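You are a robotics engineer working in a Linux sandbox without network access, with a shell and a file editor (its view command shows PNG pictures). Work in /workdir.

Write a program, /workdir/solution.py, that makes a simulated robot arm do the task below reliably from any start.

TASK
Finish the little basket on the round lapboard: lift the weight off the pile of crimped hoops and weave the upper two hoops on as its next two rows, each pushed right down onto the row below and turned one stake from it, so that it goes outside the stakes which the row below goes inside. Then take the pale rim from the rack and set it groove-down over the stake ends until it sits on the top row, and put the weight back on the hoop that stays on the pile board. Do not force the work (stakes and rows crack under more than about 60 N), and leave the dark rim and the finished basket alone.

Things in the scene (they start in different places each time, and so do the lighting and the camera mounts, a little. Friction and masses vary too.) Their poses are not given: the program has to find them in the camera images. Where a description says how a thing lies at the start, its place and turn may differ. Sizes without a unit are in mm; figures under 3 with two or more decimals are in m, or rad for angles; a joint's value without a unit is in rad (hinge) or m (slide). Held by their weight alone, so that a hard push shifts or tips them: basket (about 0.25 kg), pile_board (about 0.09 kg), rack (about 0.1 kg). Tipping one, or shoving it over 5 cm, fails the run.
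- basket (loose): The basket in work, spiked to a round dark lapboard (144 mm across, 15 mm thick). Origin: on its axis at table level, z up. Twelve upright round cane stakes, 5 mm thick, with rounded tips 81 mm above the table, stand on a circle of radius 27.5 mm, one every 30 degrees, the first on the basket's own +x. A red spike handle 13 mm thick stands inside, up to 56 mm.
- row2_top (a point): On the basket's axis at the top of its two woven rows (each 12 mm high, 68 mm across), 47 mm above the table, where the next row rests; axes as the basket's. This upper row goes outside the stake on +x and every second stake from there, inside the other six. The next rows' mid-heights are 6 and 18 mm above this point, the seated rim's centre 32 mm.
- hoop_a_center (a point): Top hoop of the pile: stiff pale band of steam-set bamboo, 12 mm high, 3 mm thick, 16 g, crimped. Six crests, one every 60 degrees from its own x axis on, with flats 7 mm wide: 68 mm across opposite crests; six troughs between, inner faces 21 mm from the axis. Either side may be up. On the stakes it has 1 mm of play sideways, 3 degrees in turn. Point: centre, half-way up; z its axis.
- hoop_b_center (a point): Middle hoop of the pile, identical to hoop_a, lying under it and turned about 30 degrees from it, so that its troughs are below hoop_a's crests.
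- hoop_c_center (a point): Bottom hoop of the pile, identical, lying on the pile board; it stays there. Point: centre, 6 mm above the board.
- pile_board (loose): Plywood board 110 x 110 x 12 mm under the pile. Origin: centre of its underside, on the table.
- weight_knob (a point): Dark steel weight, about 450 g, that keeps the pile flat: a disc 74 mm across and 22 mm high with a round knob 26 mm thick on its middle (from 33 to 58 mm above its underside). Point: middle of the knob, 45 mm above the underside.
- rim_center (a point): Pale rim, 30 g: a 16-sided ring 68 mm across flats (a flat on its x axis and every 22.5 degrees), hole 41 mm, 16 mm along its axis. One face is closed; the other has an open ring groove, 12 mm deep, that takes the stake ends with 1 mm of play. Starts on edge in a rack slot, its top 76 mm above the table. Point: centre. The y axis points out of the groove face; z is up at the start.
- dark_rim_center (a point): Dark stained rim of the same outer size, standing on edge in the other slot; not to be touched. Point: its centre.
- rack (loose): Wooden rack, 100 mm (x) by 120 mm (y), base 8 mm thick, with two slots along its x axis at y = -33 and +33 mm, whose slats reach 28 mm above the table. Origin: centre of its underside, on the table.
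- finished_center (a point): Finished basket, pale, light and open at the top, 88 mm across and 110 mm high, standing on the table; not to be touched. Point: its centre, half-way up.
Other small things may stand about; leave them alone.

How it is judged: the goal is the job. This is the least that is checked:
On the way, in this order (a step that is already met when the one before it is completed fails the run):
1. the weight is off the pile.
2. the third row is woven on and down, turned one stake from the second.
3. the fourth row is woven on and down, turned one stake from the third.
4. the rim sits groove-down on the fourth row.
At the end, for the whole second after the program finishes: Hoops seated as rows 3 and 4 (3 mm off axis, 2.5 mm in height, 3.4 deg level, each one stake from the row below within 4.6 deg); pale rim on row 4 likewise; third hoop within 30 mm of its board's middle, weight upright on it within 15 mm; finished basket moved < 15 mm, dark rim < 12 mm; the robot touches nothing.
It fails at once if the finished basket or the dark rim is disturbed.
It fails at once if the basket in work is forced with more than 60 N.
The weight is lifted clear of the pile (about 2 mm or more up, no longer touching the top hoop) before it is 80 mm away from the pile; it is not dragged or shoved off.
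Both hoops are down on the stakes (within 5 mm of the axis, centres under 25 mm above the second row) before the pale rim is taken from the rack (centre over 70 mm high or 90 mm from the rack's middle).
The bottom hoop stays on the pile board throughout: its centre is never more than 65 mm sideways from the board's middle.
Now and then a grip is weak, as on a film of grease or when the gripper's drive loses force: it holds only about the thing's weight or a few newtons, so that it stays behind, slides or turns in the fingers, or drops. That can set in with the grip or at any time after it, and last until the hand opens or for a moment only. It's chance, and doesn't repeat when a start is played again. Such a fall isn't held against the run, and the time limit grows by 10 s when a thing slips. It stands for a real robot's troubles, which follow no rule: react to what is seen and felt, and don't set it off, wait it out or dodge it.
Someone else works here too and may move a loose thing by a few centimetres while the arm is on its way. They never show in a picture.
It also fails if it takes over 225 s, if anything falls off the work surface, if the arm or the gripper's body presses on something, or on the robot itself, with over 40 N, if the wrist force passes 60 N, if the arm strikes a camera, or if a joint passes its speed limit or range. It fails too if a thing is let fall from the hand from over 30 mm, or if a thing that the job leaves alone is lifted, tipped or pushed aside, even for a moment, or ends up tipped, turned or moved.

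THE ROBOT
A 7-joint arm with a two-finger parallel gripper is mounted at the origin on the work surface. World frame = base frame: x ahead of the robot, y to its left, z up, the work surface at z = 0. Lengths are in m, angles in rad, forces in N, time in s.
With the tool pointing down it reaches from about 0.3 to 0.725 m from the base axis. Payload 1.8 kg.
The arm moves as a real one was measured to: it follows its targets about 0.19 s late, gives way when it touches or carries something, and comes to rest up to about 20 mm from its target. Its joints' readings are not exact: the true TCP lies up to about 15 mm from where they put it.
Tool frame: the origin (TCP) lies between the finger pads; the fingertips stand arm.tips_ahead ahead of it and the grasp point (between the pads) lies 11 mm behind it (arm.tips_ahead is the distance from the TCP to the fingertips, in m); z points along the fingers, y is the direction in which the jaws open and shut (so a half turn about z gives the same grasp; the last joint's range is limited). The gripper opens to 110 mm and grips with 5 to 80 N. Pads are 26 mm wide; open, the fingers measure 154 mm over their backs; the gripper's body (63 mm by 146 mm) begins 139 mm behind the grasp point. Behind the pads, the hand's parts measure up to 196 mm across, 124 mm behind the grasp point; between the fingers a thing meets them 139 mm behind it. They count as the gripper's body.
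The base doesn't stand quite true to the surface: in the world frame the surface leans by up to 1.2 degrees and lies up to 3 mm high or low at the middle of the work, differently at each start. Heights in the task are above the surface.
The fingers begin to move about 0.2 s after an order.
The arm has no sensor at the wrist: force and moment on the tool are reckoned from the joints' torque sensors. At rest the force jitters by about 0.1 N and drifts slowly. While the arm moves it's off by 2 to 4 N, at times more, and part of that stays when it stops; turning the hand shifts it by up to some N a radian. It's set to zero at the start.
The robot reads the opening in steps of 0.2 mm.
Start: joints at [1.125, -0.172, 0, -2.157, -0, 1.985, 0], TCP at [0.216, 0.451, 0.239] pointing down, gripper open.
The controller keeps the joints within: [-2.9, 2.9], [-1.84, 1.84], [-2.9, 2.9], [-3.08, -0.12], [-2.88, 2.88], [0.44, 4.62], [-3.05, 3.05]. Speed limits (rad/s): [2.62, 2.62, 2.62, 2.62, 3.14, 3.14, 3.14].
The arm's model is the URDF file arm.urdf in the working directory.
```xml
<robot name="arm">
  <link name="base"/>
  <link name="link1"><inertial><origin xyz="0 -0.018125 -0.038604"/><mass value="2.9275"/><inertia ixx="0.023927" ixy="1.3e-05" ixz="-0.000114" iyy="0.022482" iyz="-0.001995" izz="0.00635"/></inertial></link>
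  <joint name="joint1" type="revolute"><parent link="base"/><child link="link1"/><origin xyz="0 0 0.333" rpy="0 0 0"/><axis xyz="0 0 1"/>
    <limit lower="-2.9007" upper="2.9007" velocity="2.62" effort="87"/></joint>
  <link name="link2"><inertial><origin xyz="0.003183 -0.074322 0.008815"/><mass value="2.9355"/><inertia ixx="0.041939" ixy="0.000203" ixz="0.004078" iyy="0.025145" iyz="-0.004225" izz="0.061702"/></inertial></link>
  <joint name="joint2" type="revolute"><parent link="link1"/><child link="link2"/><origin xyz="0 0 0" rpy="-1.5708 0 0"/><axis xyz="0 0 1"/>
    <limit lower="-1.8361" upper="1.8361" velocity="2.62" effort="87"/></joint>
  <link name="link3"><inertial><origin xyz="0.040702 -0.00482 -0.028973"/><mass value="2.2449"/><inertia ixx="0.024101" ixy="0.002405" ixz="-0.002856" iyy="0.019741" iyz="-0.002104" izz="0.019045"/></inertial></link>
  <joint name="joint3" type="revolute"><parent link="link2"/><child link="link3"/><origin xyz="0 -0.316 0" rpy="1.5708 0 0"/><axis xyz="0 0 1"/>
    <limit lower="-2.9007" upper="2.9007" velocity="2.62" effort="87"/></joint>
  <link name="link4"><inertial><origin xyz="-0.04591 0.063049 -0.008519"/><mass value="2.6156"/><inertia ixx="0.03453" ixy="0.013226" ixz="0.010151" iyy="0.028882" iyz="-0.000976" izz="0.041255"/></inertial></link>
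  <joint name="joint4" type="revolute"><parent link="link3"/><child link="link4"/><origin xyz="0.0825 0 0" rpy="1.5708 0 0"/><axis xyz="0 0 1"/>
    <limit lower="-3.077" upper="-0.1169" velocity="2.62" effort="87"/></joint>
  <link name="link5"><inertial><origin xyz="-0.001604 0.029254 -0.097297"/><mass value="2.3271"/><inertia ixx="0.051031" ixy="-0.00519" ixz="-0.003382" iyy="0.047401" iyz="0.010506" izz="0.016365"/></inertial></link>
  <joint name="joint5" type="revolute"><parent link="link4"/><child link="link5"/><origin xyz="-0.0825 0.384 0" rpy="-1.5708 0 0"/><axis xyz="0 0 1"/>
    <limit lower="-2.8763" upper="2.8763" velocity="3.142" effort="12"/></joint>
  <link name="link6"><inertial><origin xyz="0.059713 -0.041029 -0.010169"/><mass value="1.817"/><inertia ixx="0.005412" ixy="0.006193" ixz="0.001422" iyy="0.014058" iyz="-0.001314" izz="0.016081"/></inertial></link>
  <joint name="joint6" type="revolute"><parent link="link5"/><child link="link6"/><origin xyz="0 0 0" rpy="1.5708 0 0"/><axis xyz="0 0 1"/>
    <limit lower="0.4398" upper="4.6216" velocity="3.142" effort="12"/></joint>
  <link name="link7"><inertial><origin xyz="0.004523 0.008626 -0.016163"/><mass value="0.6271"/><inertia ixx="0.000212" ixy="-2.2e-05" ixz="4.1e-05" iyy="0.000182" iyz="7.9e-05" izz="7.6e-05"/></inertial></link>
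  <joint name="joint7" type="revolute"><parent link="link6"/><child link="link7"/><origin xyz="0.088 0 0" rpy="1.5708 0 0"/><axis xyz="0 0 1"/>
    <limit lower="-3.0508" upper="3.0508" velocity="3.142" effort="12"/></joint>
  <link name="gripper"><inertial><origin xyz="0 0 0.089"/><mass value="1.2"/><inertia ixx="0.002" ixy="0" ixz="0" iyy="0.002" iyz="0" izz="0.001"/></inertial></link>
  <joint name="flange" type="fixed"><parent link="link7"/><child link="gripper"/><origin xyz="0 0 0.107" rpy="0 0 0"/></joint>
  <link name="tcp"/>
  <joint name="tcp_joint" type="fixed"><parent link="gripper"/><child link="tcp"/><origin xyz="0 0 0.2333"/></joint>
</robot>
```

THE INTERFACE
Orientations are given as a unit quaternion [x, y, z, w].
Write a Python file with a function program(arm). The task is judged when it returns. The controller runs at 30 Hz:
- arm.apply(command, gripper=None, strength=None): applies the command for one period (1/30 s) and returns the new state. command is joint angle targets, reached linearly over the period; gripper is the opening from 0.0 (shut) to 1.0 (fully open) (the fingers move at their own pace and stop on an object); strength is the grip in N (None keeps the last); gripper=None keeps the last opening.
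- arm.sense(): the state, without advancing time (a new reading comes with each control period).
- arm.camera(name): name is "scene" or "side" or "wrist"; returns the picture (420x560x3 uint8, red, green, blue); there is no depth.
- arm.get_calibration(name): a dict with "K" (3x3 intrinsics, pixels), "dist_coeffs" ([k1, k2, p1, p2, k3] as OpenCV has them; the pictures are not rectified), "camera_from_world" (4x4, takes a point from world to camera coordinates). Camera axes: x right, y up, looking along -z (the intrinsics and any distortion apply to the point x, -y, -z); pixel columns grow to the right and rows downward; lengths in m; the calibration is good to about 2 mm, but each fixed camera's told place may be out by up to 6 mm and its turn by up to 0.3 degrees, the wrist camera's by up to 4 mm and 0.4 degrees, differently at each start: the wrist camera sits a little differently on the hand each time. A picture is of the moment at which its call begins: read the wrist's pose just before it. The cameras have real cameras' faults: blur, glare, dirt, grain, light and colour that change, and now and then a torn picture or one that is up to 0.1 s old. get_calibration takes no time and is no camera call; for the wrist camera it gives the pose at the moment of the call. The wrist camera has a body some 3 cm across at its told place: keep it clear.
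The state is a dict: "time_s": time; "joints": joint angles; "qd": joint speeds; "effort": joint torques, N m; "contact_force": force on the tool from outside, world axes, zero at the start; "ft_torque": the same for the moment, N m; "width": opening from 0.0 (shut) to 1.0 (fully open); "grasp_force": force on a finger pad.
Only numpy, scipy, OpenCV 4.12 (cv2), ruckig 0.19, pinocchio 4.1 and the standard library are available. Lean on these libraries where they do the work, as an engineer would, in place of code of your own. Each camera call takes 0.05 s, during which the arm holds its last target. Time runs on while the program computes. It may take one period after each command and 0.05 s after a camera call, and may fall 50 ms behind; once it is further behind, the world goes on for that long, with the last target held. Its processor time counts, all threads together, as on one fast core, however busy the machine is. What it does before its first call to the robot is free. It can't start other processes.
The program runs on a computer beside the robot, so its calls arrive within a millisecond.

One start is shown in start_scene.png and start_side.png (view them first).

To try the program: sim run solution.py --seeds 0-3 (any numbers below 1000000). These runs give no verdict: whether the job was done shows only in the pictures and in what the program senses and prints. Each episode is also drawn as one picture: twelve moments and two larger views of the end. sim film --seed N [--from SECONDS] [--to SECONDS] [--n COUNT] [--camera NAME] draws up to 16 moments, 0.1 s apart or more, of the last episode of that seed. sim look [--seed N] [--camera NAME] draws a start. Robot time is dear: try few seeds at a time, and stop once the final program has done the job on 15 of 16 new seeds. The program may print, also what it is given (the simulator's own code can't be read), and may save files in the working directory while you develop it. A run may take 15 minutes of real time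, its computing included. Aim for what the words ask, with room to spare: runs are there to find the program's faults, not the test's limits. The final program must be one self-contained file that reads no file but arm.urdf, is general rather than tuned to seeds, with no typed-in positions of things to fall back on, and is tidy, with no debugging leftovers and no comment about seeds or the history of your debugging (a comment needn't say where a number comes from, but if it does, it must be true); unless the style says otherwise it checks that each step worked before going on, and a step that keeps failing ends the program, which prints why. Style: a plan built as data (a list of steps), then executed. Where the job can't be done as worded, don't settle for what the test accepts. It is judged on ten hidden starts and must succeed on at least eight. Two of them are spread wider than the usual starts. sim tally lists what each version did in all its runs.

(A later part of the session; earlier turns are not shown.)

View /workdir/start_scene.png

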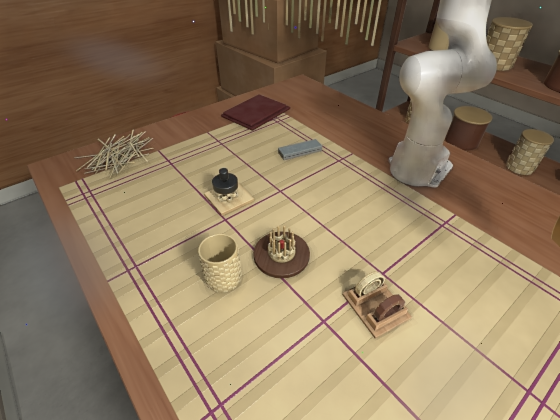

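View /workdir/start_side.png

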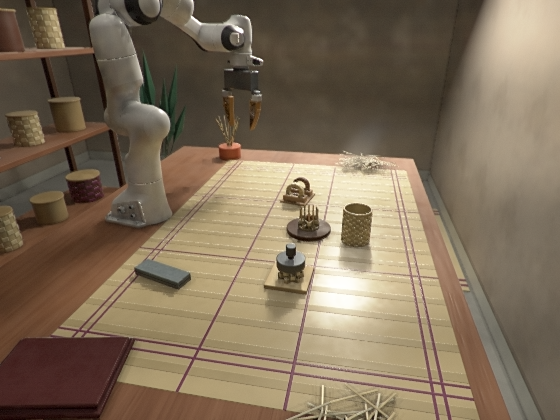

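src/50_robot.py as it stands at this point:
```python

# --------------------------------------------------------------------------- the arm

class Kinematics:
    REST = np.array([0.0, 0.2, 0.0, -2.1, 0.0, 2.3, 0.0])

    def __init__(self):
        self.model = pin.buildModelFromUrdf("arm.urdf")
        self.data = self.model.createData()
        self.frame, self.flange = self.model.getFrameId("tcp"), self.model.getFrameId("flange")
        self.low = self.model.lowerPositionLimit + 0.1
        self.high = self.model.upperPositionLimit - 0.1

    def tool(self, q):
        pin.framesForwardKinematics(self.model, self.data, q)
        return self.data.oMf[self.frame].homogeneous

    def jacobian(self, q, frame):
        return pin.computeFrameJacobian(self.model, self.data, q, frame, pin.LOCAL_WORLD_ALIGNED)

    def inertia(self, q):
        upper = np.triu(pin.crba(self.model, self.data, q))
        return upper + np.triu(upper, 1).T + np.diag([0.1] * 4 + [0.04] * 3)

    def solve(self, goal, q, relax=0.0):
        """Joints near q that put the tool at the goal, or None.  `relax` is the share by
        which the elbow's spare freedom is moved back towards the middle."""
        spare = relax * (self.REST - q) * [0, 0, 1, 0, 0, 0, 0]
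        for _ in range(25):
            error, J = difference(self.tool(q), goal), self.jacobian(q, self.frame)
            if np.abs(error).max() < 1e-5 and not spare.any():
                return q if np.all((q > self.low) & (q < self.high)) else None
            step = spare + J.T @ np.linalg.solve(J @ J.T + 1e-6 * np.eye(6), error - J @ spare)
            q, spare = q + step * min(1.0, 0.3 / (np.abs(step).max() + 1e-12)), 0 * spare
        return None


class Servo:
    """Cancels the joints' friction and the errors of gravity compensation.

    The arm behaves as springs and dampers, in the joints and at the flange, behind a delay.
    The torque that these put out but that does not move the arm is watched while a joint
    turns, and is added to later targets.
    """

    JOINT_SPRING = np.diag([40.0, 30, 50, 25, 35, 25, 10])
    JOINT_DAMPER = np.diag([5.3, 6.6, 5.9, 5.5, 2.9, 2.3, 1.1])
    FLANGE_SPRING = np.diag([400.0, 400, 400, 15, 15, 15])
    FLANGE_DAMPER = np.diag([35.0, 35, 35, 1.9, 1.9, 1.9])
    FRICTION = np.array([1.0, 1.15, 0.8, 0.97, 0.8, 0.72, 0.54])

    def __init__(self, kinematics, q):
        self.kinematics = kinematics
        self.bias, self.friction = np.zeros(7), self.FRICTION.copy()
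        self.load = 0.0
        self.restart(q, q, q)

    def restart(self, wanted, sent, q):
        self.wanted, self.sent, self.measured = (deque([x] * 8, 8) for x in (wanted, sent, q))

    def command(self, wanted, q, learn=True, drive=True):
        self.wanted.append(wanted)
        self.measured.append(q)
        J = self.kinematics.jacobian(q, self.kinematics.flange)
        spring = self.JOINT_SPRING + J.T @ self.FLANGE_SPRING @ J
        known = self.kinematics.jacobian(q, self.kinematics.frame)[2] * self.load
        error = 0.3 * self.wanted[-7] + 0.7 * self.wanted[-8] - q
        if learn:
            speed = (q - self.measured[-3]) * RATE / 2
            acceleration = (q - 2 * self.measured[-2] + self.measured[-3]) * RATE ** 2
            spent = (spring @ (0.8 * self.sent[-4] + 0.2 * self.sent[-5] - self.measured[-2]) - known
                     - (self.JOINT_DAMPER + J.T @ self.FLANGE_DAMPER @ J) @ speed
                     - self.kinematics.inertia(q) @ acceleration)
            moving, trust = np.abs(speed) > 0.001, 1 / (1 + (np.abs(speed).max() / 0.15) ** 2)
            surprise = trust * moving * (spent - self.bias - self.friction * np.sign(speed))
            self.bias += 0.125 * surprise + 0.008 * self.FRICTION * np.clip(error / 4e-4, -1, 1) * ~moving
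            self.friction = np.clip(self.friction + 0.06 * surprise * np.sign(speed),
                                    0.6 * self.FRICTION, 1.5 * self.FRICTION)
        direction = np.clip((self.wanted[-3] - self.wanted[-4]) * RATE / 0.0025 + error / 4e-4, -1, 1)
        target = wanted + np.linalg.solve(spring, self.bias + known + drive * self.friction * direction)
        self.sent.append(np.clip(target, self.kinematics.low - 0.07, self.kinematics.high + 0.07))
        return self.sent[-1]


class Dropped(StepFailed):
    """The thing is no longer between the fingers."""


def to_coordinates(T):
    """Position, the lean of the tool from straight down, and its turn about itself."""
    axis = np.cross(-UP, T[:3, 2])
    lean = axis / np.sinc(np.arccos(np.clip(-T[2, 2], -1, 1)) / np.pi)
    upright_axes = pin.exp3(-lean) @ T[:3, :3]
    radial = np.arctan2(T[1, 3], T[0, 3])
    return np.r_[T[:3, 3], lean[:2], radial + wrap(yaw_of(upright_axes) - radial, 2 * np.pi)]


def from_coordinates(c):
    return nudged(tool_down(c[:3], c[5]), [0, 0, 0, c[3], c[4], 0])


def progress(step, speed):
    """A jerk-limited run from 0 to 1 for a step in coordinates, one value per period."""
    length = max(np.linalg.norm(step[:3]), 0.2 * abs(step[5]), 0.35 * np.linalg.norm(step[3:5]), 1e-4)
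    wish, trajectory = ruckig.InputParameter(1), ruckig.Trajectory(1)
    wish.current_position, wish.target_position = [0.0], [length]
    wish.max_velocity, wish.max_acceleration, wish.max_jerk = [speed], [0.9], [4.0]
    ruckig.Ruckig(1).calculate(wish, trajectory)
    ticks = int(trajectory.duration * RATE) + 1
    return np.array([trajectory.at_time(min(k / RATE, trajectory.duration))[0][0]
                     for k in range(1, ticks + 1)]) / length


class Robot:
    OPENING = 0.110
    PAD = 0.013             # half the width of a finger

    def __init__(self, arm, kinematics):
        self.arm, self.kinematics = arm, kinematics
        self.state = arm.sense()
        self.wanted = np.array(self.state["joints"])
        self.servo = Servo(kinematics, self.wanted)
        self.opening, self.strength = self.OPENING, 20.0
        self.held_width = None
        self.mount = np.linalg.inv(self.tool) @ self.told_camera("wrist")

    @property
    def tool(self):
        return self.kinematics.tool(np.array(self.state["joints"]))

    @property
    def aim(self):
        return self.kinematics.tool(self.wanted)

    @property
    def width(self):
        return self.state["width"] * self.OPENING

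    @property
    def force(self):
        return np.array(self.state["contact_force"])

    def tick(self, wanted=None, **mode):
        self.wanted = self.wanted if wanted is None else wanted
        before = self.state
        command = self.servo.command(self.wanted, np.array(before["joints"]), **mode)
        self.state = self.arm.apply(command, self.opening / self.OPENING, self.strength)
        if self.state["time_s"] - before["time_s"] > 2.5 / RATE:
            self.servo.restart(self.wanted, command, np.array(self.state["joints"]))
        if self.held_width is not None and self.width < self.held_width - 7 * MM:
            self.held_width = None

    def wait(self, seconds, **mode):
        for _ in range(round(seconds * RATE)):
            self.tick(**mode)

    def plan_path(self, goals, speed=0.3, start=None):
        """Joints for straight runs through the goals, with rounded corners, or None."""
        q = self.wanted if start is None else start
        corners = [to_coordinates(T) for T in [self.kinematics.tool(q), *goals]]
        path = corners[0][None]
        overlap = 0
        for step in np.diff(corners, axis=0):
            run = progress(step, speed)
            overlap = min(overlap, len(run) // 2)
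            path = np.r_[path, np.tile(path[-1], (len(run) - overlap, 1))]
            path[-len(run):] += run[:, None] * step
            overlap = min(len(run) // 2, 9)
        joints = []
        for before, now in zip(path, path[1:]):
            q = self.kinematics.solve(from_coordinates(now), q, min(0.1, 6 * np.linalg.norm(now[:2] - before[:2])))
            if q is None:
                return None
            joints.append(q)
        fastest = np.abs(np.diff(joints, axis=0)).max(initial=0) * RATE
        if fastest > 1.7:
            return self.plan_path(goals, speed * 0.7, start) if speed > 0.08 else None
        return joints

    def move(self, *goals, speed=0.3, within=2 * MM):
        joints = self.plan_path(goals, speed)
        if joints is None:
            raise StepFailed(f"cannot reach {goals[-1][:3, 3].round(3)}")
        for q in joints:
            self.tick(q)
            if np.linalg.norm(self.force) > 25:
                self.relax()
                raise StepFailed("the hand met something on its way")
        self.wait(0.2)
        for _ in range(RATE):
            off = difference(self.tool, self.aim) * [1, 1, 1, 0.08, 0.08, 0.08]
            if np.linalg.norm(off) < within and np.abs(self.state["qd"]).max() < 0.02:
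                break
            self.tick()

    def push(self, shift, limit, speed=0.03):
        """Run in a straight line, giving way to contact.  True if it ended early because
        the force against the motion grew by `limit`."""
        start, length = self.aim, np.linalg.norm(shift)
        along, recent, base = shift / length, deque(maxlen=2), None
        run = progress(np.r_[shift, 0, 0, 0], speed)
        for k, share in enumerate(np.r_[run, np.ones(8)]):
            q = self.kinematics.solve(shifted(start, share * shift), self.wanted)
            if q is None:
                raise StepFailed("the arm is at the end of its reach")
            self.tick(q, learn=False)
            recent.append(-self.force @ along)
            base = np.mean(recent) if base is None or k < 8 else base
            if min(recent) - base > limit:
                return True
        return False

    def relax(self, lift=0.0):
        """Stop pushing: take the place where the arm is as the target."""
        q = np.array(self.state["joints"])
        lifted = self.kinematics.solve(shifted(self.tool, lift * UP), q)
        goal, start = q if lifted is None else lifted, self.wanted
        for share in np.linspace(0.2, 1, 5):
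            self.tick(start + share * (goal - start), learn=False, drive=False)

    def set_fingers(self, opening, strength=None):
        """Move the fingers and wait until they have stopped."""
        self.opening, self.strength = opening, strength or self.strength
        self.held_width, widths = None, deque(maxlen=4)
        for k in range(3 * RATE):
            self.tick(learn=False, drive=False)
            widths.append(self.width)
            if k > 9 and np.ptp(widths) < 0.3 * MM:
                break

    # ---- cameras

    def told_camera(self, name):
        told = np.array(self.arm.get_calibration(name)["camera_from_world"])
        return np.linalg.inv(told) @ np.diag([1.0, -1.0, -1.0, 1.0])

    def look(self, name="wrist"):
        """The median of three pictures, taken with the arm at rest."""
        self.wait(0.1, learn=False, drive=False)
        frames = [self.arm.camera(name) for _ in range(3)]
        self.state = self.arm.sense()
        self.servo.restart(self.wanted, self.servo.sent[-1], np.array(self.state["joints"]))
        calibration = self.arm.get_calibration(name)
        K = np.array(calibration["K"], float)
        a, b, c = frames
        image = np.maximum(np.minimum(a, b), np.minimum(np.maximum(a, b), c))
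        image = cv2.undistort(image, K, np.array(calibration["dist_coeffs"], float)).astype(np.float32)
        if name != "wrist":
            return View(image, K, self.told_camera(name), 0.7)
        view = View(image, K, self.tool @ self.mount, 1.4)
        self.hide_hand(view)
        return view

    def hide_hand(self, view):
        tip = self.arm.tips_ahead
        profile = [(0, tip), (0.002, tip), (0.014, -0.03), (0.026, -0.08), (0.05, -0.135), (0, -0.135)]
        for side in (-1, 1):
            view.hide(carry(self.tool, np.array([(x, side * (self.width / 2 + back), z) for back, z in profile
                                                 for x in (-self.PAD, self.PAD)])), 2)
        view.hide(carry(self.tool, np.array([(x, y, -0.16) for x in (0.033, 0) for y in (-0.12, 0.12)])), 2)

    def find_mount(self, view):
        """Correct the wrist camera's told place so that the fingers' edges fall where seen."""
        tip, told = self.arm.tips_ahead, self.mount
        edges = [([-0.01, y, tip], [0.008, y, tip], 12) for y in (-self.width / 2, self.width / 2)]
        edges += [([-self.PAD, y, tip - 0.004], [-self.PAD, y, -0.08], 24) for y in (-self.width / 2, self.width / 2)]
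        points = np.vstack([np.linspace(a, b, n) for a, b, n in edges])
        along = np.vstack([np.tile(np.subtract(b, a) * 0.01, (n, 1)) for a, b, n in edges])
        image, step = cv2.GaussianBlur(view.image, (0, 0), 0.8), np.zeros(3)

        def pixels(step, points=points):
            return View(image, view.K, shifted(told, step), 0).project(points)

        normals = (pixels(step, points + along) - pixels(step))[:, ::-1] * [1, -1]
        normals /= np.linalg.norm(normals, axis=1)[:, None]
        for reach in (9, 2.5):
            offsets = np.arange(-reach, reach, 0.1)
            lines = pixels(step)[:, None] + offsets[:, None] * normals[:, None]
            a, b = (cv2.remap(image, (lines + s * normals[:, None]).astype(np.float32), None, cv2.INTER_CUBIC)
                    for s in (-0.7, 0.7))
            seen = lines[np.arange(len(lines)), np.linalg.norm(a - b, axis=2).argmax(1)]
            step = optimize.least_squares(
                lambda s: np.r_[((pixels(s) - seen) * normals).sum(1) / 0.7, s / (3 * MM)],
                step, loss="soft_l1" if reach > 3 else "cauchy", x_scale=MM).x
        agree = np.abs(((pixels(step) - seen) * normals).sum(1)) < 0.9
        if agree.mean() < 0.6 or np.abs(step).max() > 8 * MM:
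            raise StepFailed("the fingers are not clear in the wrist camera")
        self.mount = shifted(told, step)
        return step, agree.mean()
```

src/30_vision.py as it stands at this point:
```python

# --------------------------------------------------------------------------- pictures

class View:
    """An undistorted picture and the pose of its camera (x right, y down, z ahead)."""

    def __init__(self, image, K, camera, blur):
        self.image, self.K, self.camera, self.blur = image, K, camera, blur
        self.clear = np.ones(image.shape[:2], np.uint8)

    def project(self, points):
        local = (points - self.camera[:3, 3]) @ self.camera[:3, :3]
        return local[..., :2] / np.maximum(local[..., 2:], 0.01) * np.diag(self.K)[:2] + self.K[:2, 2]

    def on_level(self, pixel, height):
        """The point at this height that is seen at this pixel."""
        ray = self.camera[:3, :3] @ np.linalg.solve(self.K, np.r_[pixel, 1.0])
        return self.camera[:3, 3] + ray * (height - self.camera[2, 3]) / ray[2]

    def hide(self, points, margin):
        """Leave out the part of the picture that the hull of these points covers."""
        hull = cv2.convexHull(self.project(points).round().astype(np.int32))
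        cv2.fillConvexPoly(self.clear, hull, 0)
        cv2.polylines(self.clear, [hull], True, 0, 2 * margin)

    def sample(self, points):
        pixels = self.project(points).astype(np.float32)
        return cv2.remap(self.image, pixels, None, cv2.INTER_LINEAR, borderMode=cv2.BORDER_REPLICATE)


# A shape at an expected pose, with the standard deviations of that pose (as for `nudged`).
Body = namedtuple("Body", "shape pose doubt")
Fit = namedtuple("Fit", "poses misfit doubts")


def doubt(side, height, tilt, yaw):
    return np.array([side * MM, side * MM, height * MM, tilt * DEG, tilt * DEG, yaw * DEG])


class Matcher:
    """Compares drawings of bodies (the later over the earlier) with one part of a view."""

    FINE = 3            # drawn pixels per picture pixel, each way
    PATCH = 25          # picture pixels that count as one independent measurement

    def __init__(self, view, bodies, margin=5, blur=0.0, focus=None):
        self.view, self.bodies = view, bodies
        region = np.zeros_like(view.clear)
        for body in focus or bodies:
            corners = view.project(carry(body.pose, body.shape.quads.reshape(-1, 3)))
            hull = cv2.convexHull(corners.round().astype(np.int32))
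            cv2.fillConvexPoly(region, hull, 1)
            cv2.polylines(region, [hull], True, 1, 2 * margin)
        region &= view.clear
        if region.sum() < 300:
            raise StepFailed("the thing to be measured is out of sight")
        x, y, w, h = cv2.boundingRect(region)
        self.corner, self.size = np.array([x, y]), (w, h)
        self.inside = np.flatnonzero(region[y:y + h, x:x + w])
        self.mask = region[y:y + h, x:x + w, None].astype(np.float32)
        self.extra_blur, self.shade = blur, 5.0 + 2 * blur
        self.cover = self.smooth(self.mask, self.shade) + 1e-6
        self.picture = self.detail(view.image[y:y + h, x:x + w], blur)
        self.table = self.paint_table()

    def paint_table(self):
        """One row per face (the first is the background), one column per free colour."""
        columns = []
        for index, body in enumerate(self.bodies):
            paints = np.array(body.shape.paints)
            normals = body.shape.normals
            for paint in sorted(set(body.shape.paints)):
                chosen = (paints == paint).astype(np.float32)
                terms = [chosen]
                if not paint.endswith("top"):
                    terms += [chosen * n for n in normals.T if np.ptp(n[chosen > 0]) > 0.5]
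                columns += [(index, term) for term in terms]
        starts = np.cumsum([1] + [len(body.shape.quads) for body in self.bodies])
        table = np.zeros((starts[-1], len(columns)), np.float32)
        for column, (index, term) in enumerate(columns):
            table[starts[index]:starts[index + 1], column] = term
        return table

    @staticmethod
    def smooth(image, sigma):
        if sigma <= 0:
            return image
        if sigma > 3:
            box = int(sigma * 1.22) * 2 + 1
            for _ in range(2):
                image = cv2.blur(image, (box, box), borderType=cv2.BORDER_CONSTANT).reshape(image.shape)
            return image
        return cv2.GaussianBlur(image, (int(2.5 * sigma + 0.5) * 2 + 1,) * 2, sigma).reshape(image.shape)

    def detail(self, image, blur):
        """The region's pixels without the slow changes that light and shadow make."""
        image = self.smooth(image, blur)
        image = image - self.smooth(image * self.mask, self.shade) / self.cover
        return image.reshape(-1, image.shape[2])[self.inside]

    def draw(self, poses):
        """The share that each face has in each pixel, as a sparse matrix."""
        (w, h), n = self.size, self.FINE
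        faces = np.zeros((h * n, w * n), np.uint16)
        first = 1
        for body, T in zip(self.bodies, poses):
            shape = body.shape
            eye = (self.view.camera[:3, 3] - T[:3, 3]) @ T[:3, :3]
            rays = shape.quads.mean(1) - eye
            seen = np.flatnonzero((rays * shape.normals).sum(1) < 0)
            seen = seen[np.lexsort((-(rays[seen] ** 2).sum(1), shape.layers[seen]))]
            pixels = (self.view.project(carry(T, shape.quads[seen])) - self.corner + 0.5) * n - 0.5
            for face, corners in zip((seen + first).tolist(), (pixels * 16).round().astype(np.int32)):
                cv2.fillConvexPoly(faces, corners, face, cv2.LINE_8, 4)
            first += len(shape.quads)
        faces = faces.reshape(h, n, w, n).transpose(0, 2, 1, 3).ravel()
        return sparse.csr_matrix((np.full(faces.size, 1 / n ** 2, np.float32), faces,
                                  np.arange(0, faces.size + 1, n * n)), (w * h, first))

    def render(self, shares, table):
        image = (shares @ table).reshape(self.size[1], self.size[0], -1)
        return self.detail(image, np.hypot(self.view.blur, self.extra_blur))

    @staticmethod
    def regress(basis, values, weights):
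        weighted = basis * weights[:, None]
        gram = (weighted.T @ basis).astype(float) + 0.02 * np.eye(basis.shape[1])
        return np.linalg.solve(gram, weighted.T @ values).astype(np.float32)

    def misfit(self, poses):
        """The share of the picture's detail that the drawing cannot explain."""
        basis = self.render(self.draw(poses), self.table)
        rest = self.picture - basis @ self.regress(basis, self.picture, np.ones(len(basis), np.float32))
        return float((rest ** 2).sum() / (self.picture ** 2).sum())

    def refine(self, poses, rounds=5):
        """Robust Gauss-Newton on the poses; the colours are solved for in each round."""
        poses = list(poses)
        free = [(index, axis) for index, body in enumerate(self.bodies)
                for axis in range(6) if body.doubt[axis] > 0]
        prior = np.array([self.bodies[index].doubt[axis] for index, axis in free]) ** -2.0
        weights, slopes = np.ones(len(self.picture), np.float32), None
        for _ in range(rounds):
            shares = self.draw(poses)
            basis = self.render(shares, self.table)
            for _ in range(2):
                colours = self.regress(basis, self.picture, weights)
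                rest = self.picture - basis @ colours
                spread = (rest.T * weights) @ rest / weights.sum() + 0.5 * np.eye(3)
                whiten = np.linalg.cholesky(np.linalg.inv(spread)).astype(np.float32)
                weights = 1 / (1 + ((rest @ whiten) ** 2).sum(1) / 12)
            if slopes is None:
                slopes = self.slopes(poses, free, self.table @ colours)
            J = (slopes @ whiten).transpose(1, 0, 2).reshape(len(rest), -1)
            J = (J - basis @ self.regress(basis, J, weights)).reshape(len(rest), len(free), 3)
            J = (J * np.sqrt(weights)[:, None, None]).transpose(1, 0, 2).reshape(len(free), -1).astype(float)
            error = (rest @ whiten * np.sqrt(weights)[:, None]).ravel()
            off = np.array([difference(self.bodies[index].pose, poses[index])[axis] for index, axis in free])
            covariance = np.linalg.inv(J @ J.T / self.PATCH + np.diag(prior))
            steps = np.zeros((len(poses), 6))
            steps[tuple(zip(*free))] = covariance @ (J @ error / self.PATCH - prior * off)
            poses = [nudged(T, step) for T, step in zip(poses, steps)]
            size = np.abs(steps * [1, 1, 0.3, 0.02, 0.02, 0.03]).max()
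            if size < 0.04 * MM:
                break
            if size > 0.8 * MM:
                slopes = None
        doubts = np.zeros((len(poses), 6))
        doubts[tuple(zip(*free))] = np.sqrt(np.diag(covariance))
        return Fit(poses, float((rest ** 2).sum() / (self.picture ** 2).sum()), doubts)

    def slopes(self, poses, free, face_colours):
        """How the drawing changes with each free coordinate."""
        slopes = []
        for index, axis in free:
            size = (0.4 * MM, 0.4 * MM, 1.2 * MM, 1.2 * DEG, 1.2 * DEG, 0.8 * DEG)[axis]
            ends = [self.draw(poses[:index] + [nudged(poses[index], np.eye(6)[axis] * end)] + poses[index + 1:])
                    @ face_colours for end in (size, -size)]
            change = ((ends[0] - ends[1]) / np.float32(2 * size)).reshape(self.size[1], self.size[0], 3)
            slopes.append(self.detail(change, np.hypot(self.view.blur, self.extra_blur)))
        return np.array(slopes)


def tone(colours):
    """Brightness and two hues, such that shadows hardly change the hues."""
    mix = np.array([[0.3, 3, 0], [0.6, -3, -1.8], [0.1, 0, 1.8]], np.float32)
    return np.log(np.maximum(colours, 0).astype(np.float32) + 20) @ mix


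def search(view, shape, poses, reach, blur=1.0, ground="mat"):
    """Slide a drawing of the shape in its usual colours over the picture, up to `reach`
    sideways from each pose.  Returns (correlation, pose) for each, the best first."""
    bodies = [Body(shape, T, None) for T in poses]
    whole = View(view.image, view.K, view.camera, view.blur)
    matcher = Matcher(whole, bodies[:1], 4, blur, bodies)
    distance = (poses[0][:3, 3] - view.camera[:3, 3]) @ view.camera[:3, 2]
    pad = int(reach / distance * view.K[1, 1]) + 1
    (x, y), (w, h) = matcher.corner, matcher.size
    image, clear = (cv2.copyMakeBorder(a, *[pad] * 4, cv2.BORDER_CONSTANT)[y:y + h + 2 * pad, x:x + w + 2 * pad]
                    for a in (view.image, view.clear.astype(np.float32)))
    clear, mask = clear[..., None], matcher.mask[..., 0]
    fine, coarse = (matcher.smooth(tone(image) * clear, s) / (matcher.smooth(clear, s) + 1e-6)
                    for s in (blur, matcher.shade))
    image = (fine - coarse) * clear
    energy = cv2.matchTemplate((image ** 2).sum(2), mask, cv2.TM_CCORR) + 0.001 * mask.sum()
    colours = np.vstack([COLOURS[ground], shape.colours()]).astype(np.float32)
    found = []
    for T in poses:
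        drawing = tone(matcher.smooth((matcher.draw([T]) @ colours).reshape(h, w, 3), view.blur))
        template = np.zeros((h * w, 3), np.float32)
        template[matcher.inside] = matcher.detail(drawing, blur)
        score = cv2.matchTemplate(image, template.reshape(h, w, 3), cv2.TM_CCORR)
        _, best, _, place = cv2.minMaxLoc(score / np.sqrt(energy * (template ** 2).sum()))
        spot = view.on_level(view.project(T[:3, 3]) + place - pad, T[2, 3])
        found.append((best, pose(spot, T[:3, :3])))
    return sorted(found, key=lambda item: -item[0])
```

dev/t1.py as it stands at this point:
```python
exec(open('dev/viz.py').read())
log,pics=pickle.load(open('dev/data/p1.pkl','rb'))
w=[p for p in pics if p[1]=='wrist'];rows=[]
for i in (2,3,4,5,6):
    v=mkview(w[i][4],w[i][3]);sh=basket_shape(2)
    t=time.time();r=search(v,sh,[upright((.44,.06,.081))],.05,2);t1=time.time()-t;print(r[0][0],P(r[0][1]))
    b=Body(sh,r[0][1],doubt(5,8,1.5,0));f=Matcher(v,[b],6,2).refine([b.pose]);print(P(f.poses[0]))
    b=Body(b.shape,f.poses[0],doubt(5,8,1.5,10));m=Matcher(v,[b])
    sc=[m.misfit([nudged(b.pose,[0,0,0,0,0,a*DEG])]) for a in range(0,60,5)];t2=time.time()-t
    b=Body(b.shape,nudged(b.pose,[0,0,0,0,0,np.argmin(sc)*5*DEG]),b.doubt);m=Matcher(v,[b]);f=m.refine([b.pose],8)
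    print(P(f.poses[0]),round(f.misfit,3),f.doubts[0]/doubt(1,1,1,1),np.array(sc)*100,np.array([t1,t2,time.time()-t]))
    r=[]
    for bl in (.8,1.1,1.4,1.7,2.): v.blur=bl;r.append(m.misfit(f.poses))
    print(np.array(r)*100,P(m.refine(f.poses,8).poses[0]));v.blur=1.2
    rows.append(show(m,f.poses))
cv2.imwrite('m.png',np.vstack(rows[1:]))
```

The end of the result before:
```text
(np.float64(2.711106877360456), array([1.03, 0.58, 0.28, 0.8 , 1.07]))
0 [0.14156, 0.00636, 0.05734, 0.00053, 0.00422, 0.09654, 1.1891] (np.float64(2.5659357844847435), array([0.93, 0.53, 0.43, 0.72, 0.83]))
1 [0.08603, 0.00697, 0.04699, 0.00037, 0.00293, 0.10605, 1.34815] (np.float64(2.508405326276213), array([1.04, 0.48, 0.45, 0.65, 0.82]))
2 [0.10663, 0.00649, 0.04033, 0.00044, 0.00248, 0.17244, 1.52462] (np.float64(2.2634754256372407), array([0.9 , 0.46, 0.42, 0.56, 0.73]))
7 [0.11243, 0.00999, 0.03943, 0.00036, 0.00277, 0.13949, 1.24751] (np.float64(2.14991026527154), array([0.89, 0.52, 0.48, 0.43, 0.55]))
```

```bash
cd /workdir; python - <<'E'
p='/workdir/src/50_robot.py';s=open(p).read()
s=s.replace('0.125 * surprise + 0.008','0.11 * surprise + 0.01').replace('0.06 * surprise','0.04 * surprise').replace('/ 0.0025','/ 0.0028').replace('0.3 * self.wanted[-7] + 0.7 * self.wanted[-8]','(self.wanted[-8] + self.wanted[-9]) / 2').replace('deque([x] * 8, 8)','deque([x] * 9, 9)')
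open(p,'w').write(s)
p='/workdir/src/30_vision.py';s=open(p).read()
s=s.replace('''            normals = body.shape.normals
''','''            normals, middles = body.shape.normals, body.shape.quads.mean(1)
            around = np.arctan2(middles[:, 1], middles[:, 0])
''')
s=s.replace('''                columns += [(index''','''                for order in range(1, self.SHADOWED.get(paint, 0) + 1):
                    terms += [chosen * np.cos(order * around), chosen * np.sin(order * around)]
                columns += [(index''')
s=s.replace('''
    def __init__(self, view, bodies, margin''','''    # Paints whose colour may change around the shape's axis, and in how many waves.
    SHADOWED = {"row top": 2, "lapboard top": 2, "closed top": 2, "tip top": 1, "board top": 1}

    def __init__(self, view, bodies, margin''')
s=s.replace('''def tone(colours)''','''def fit(view, bodies, focus=None):
    """Fit bodies that are already within some millimetres of their true poses."""
    rough = Matcher(view, bodies, 6, 1.5, focus).refine([body.pose for body in bodies], 3)
    return Matcher(view, bodies, 5, 0.0, focus).refine(rough.poses)


def tone(colours)''')
s=s.replace('steps[tuple(zip(*free))] = covariance @','steps[tuple(zip(*free))] = 1.25 * covariance @')
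open(p,'w').write(s)
E
cat > dev/t1.py <<'E'
exec(open('dev/viz.py').read())
log,pics=pickle.load(open('dev/data/p1.pkl','rb'))
w=[p for p in pics if p[1]=='wrist'];rows=[];kin=Kinematics()
class A:
    tips_ahead=.008
    def sense(s):return p[2]
    def get_calibration(s,n):return p[3]
for i in (2,3,4,5,6):
    p=w[i];v=mkview(p[4],p[3],1.4);Robot(A(),kin).hide_hand(v);sh=basket_shape(2);t=time.time()
    c,T=search(v,sh,[upright((.44,.06,.081),a*DEG) for a in range(0,60,6)],.05)[0];t1=time.time()-t
    f=fit(v,[Body(sh,T,doubt(8,10,1.5,5))]);print(round(c,2),P(T),P(f.poses[0]),round(f.misfit,2),t1,time.time()-t)
for i in (0,1,2,6):
    p=w[i];v=mkview(p[4],p[3],1.4);Robot(A(),kin).hide_hand(v);sh=rack_shape();t=time.time()
    r=search(v,sh,[upright((.58,.23,.042),a*DEG) for a in range(0,360,10)],.05);c,T=r[0];t1=time.time()-t
    b=[Body(sh,T,doubt(8,10,0,5))];f=fit(v,b);print(round(c,2),P(T),P(f.poses[0]),round(f.misfit,2),t1,time.time()-t)
    rows.append(show(Matcher(v,b,12),f.poses))
cv2.imwrite('m.png',np.vstack(rows))
E
python dev/t1.py
```

View /workdir/m.png

```text
0.56 [448.81  56.62  81.     0.     0.    12.  ] [449.69  55.74  88.48  -1.79   0.23   8.79] 0.28 0.11887168884277344 0.3223142623901367
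0.5 [447.19  58.18  81.     0.     0.    12.  ] [448.91  57.33  88.21  -1.65   0.05   8.79] 0.36 0.12354779243469238 0.39495325088500977
0.56 [450.88  52.83  81.     0.     0.    12.  ] [453.04  54.04  89.92  -0.79   0.13   8.66] 0.18 0.11600780487060547 0.41091394424438477
0.43 [450.49  63.12  81.     0.     0.    12.  ] [451.64  61.94  89.86  -1.56   1.11   8.86] 0.37 0.12949562072753906 0.4163818359375
0.56 [447.78  56.59  81.     0.     0.    12.  ] [449.56  55.86  88.69  -1.77   0.27   8.71] 0.27 0.10234332084655762 0.30632853507995605
0.36 [593.11 224.98  42.     0.     0.   -40.  ] [596.84 223.87  56.39   0.     0.   -38.18] 0.5 0.2944931983947754 0.46274757385253906
0.29 [593.38 228.65  42.     0.     0.   -40.  ] [596.49 225.94  54.85   0.     0.   -37.82] 0.73 0.3710908889770508 0.49264025688171387
0.23 [591.92 222.72  42.     0.     0.   140.  ] [593.97 229.23  29.83   0.     0.   141.05] 0.82 0.39014172554016113 0.5809891223907471
0.24 [591.03 222.79  42.     0.     0.   140.  ] [592.75 230.41  28.83   0.     0.   140.3 ] 0.8 0.38386011123657227 0.6583578586578369
```

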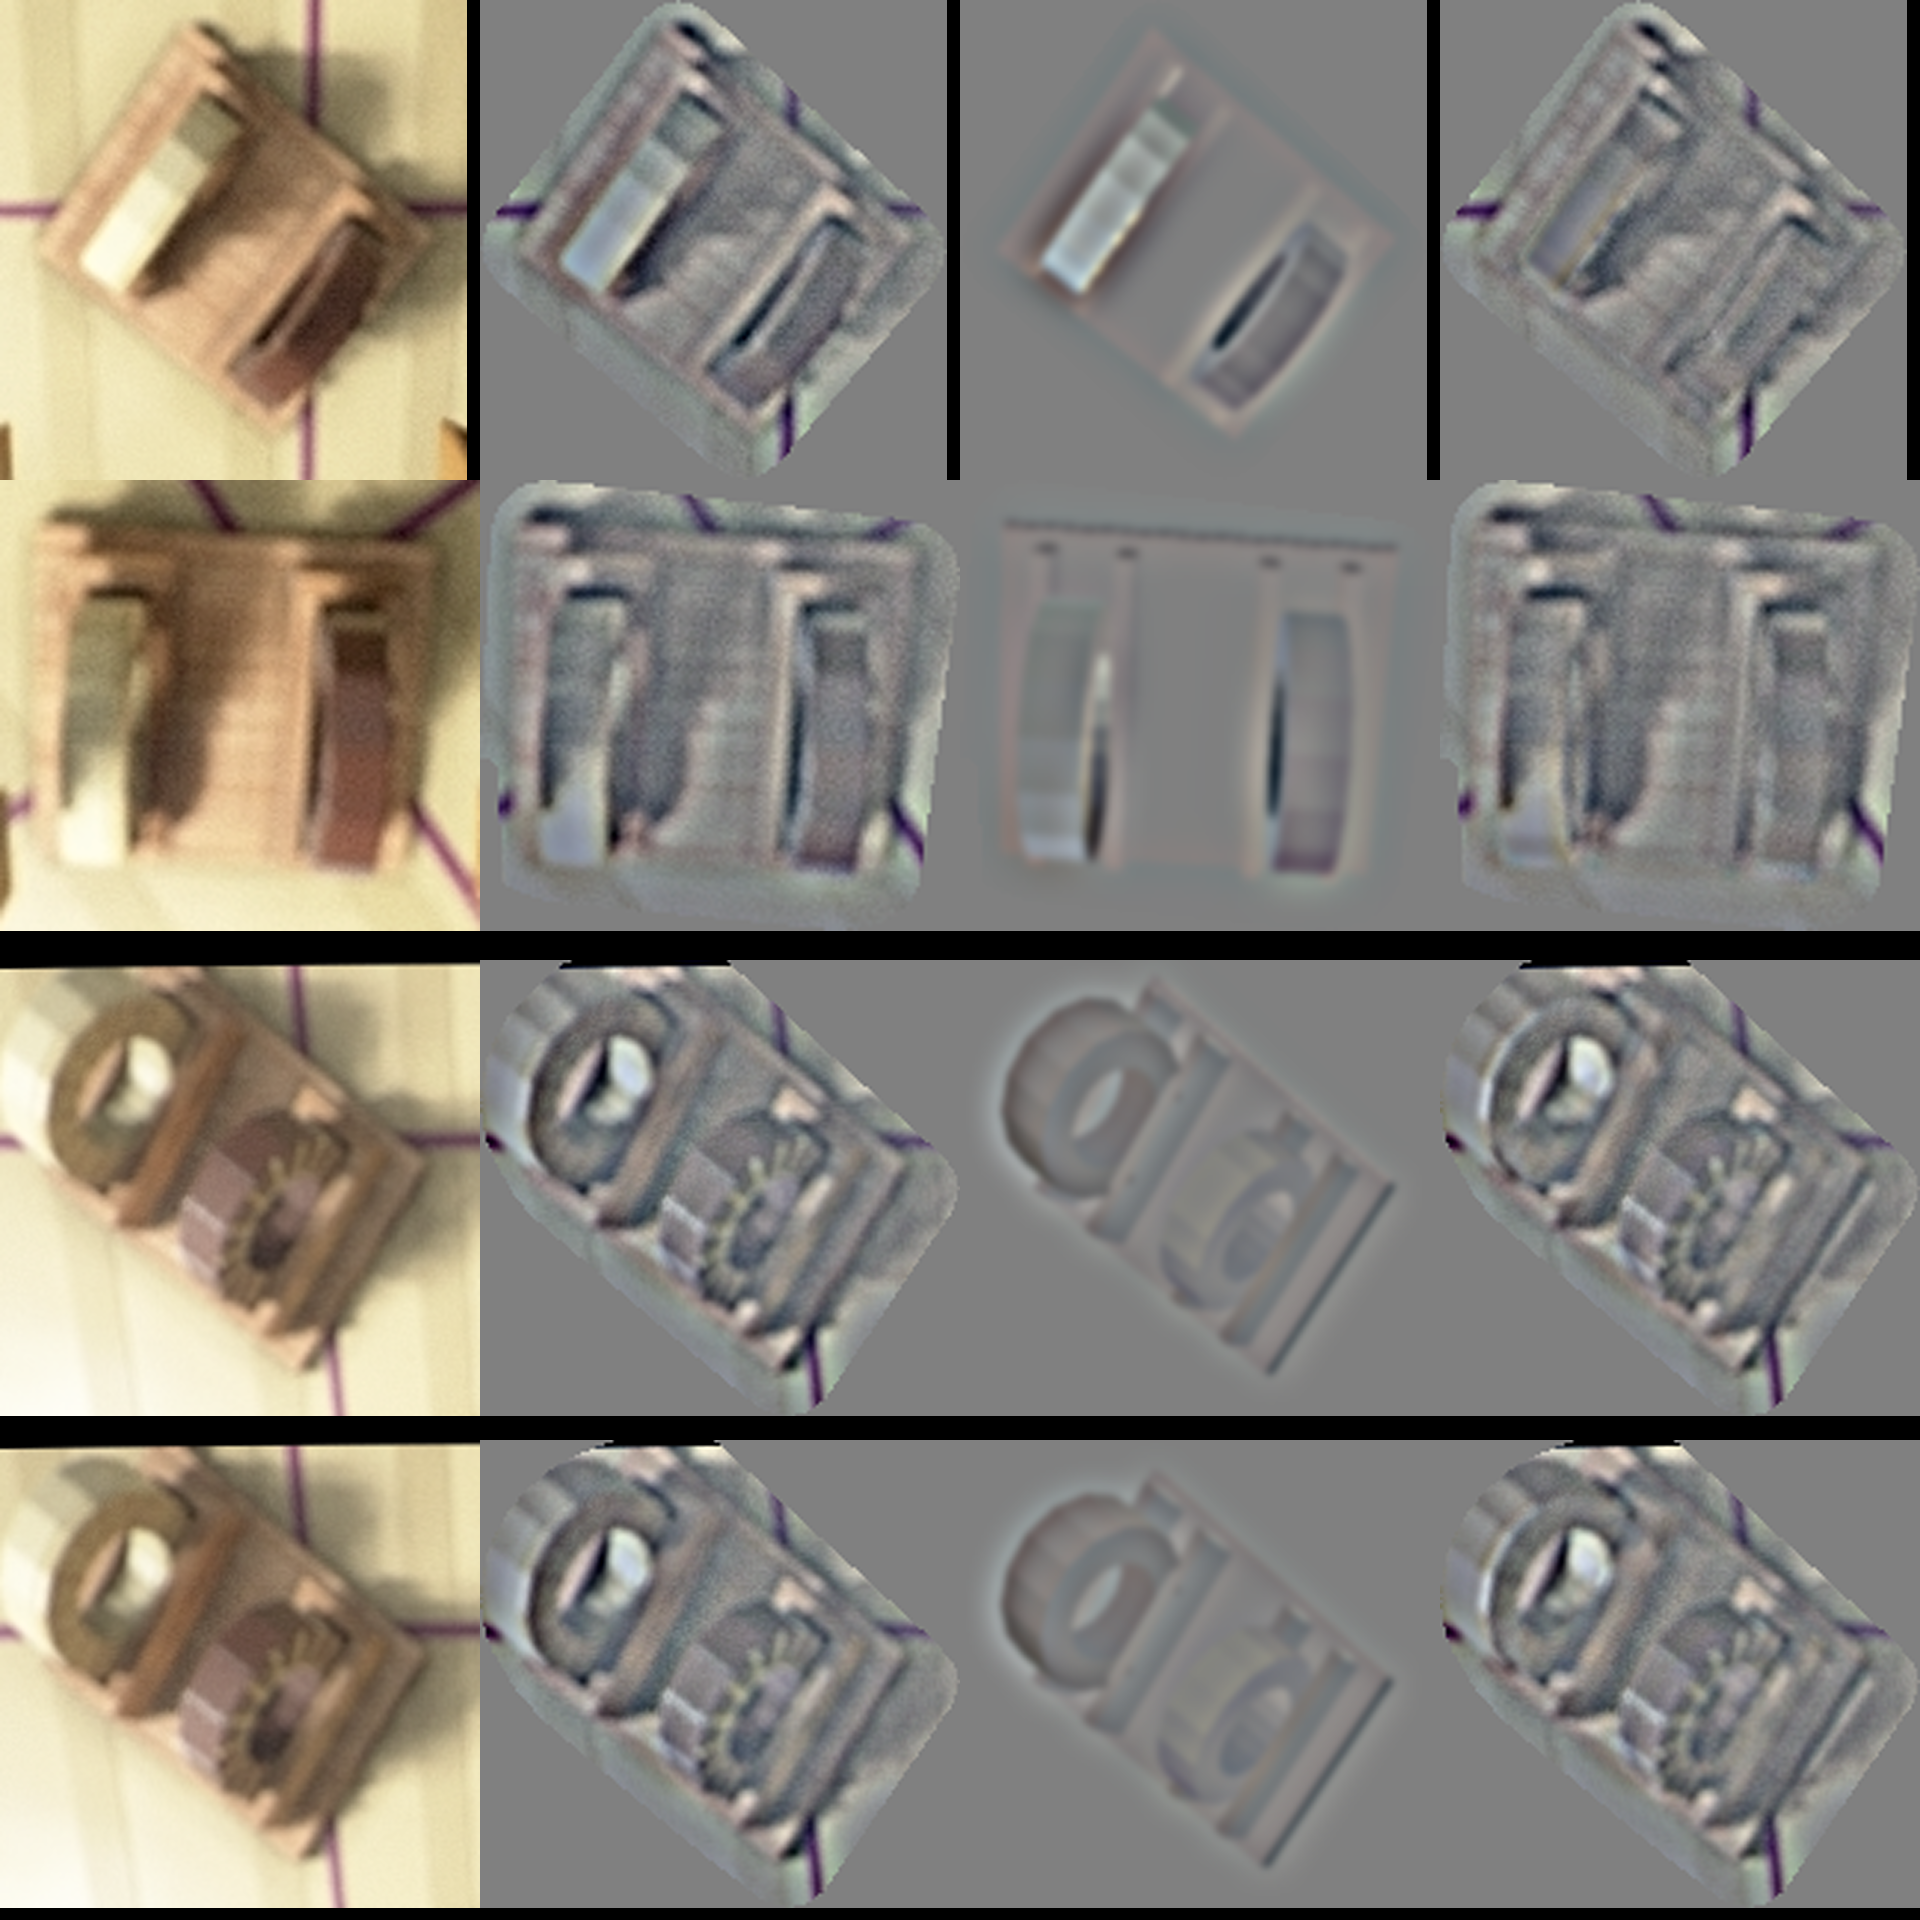

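```bash
cd /workdir; cat > dev/t1.py <<'E'
exec(open('dev/viz.py').read())
log,pics=pickle.load(open('dev/data/p1.pkl','rb'))
w=[p for p in pics if p[1]=='wrist'];rows=[];kin=Kinematics()
class A:
    tips_ahead=.008
    def sense(s):return p[2]
    def get_calibration(s,n):return p[3]
def rk(a):
    L,yi,yo,s0,s1,sh=a
    shape = Shape()
    shape.prism(rectangle(-50, 50, -60, 60), -42, -34, "rack")
    for y, name in ((33, ""), (-33, "dark ")):
        slats = Shape();xs=np.linspace(-L,L,7)
        for lo,hi in ((-yo,-yi),(yi,yo)):
            for x0,x1 in zip(xs,xs[1:]): slats.prism(rectangle(x0,x1,y+lo,y+hi), -34, -14, "slat")
        for lo,hi in ((-s1,-s0),(s0,s1)): slats.prism(rectangle(lo,hi,y-yi,y+yi), -34, sh-42, "slat")
        shape.include(slats, np.eye(4), 0)
        shape.include(rim_shape(False), pose((0, y * MM, 0), turn((1, 0, 0), np.pi / 2)), 0, name)
    return shape
a=np.array([48,9.5,14.5,36,41,26.]);V=[];Ts=[]
for i in (0,1,2,3):
    p=w[i];v=mkview(p[4],p[3],1.4);Robot(A(),kin).hide_hand(v);v.clear[:4]=0;V.append(v)
    Ts.append(search(v,rk(a),[upright((.596,.225,.054),-38*DEG)],.015)[0][1])
cost=lambda a:sum(Matcher(v,[Body(rk(a),T,None)]).misfit([T]) for v,T in zip(V,Ts))
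for it in range(3):
    Ts=[fit(v,[Body(rk(a),T,doubt(8,10,1,5))]).poses[0] for v,T in zip(V,Ts)]
    for j in range(6):
        ds=np.arange(-3,4)*(1.5 if it==0 else .7)*(.5 if j in(1,2) else 1);c=[cost(a+np.eye(6)[j]*d) for d in ds];a[j]+=ds[np.argmin(c)]
    print(a,min(c)/4)
for T in Ts:print(P(T))
cv2.imwrite('m.png',np.vstack([show(Matcher(v,[Body(rk(a),T,None)],12),[T],400) for v,T in zip(V,Ts)]))
R,V=load('r72519');last={f['view']:f for f in R['fits']}
def hp(a):
    s=Shape()
    for z,yaw,pt in((-30,0,'lower row'),(-18,30*DEG,'lower row'),(-6,0,'row')):
        def outline(crest, ch, trough, th):
            return np.vstack([np.array([[r, -h], [r, h]]) @ turn(UP, yaw + k * 30 * DEG)[:2, :2].T for k in range(12) for r, h in [(trough, th) if k % 2 else (crest, ch)]])
        s.prism(outline(34,a[0],24,a[1]),z,z+12,pt,hole=outline(31,a[2],21,a[3]))
    return s
a=np.array([4.3,1.4,2.6,2.6]);V=[V[i] for i in (8,9,10,11)];Ts=[last[v.index]['poses'][0] for v in V]
cost=lambda a:sum(Matcher(v,[Body(hp(a),T,None)]).misfit([T]) for v,T in zip(V,Ts))
for it in range(3):
    Ts=[fit(v,[Body(hp(a),T,doubt(8,10,1,5))]).poses[0] for v,T in zip(V,Ts)];print(cost(a)/4,[P(T)[2].round(1) for T in Ts])
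    for e in ([1,0,1,0],[0,1,0,1],[1,0,0,0],[0,1,0,0]):
        ds=np.arange(-3,4)*.3;c=[cost(a+np.array(e)*d) for d in ds];a+=ds[np.argmin(c)]*np.array(e)
    print(a,min(c)/4)
E
python dev/t1.py
```

View /workdir/m.png

```text
[43.5   9.5  16.75 39.   44.   27.5 ] 0.5970681458711624
[42.8   9.15 17.8  37.6  44.   28.2 ] 0.5956474840641022
[42.8   8.8  18.15 37.6  44.   27.5 ] 0.5887941643595695
[597.29 224.04  58.44  -1.26  -0.61 -38.26]
[597.39 225.52  57.45  -1.66   0.36 -37.86]
[593.47 222.3   57.64  -0.56   0.13 -37.44]
[593.09 226.34  54.89  -0.71   0.22 -37.48]
0.3805871307849884 [np.float64(41.9), np.float64(42.8), np.float64(42.9), np.float64(42.5)]
[4.9 1.7 2.6 3.5] 0.3678666725754738
0.36977358162403107 [np.float64(43.8), np.float64(43.7), np.float64(43.1), np.float64(43.4)]
[5.2 1.7 2.3 3.8] 0.3675215169787407
0.3675547316670418 [np.float64(44.4), np.float64(43.8), np.float64(43.0), np.float64(43.2)]
[4.9 1.7 2.3 3.8] 0.3673529252409935
```

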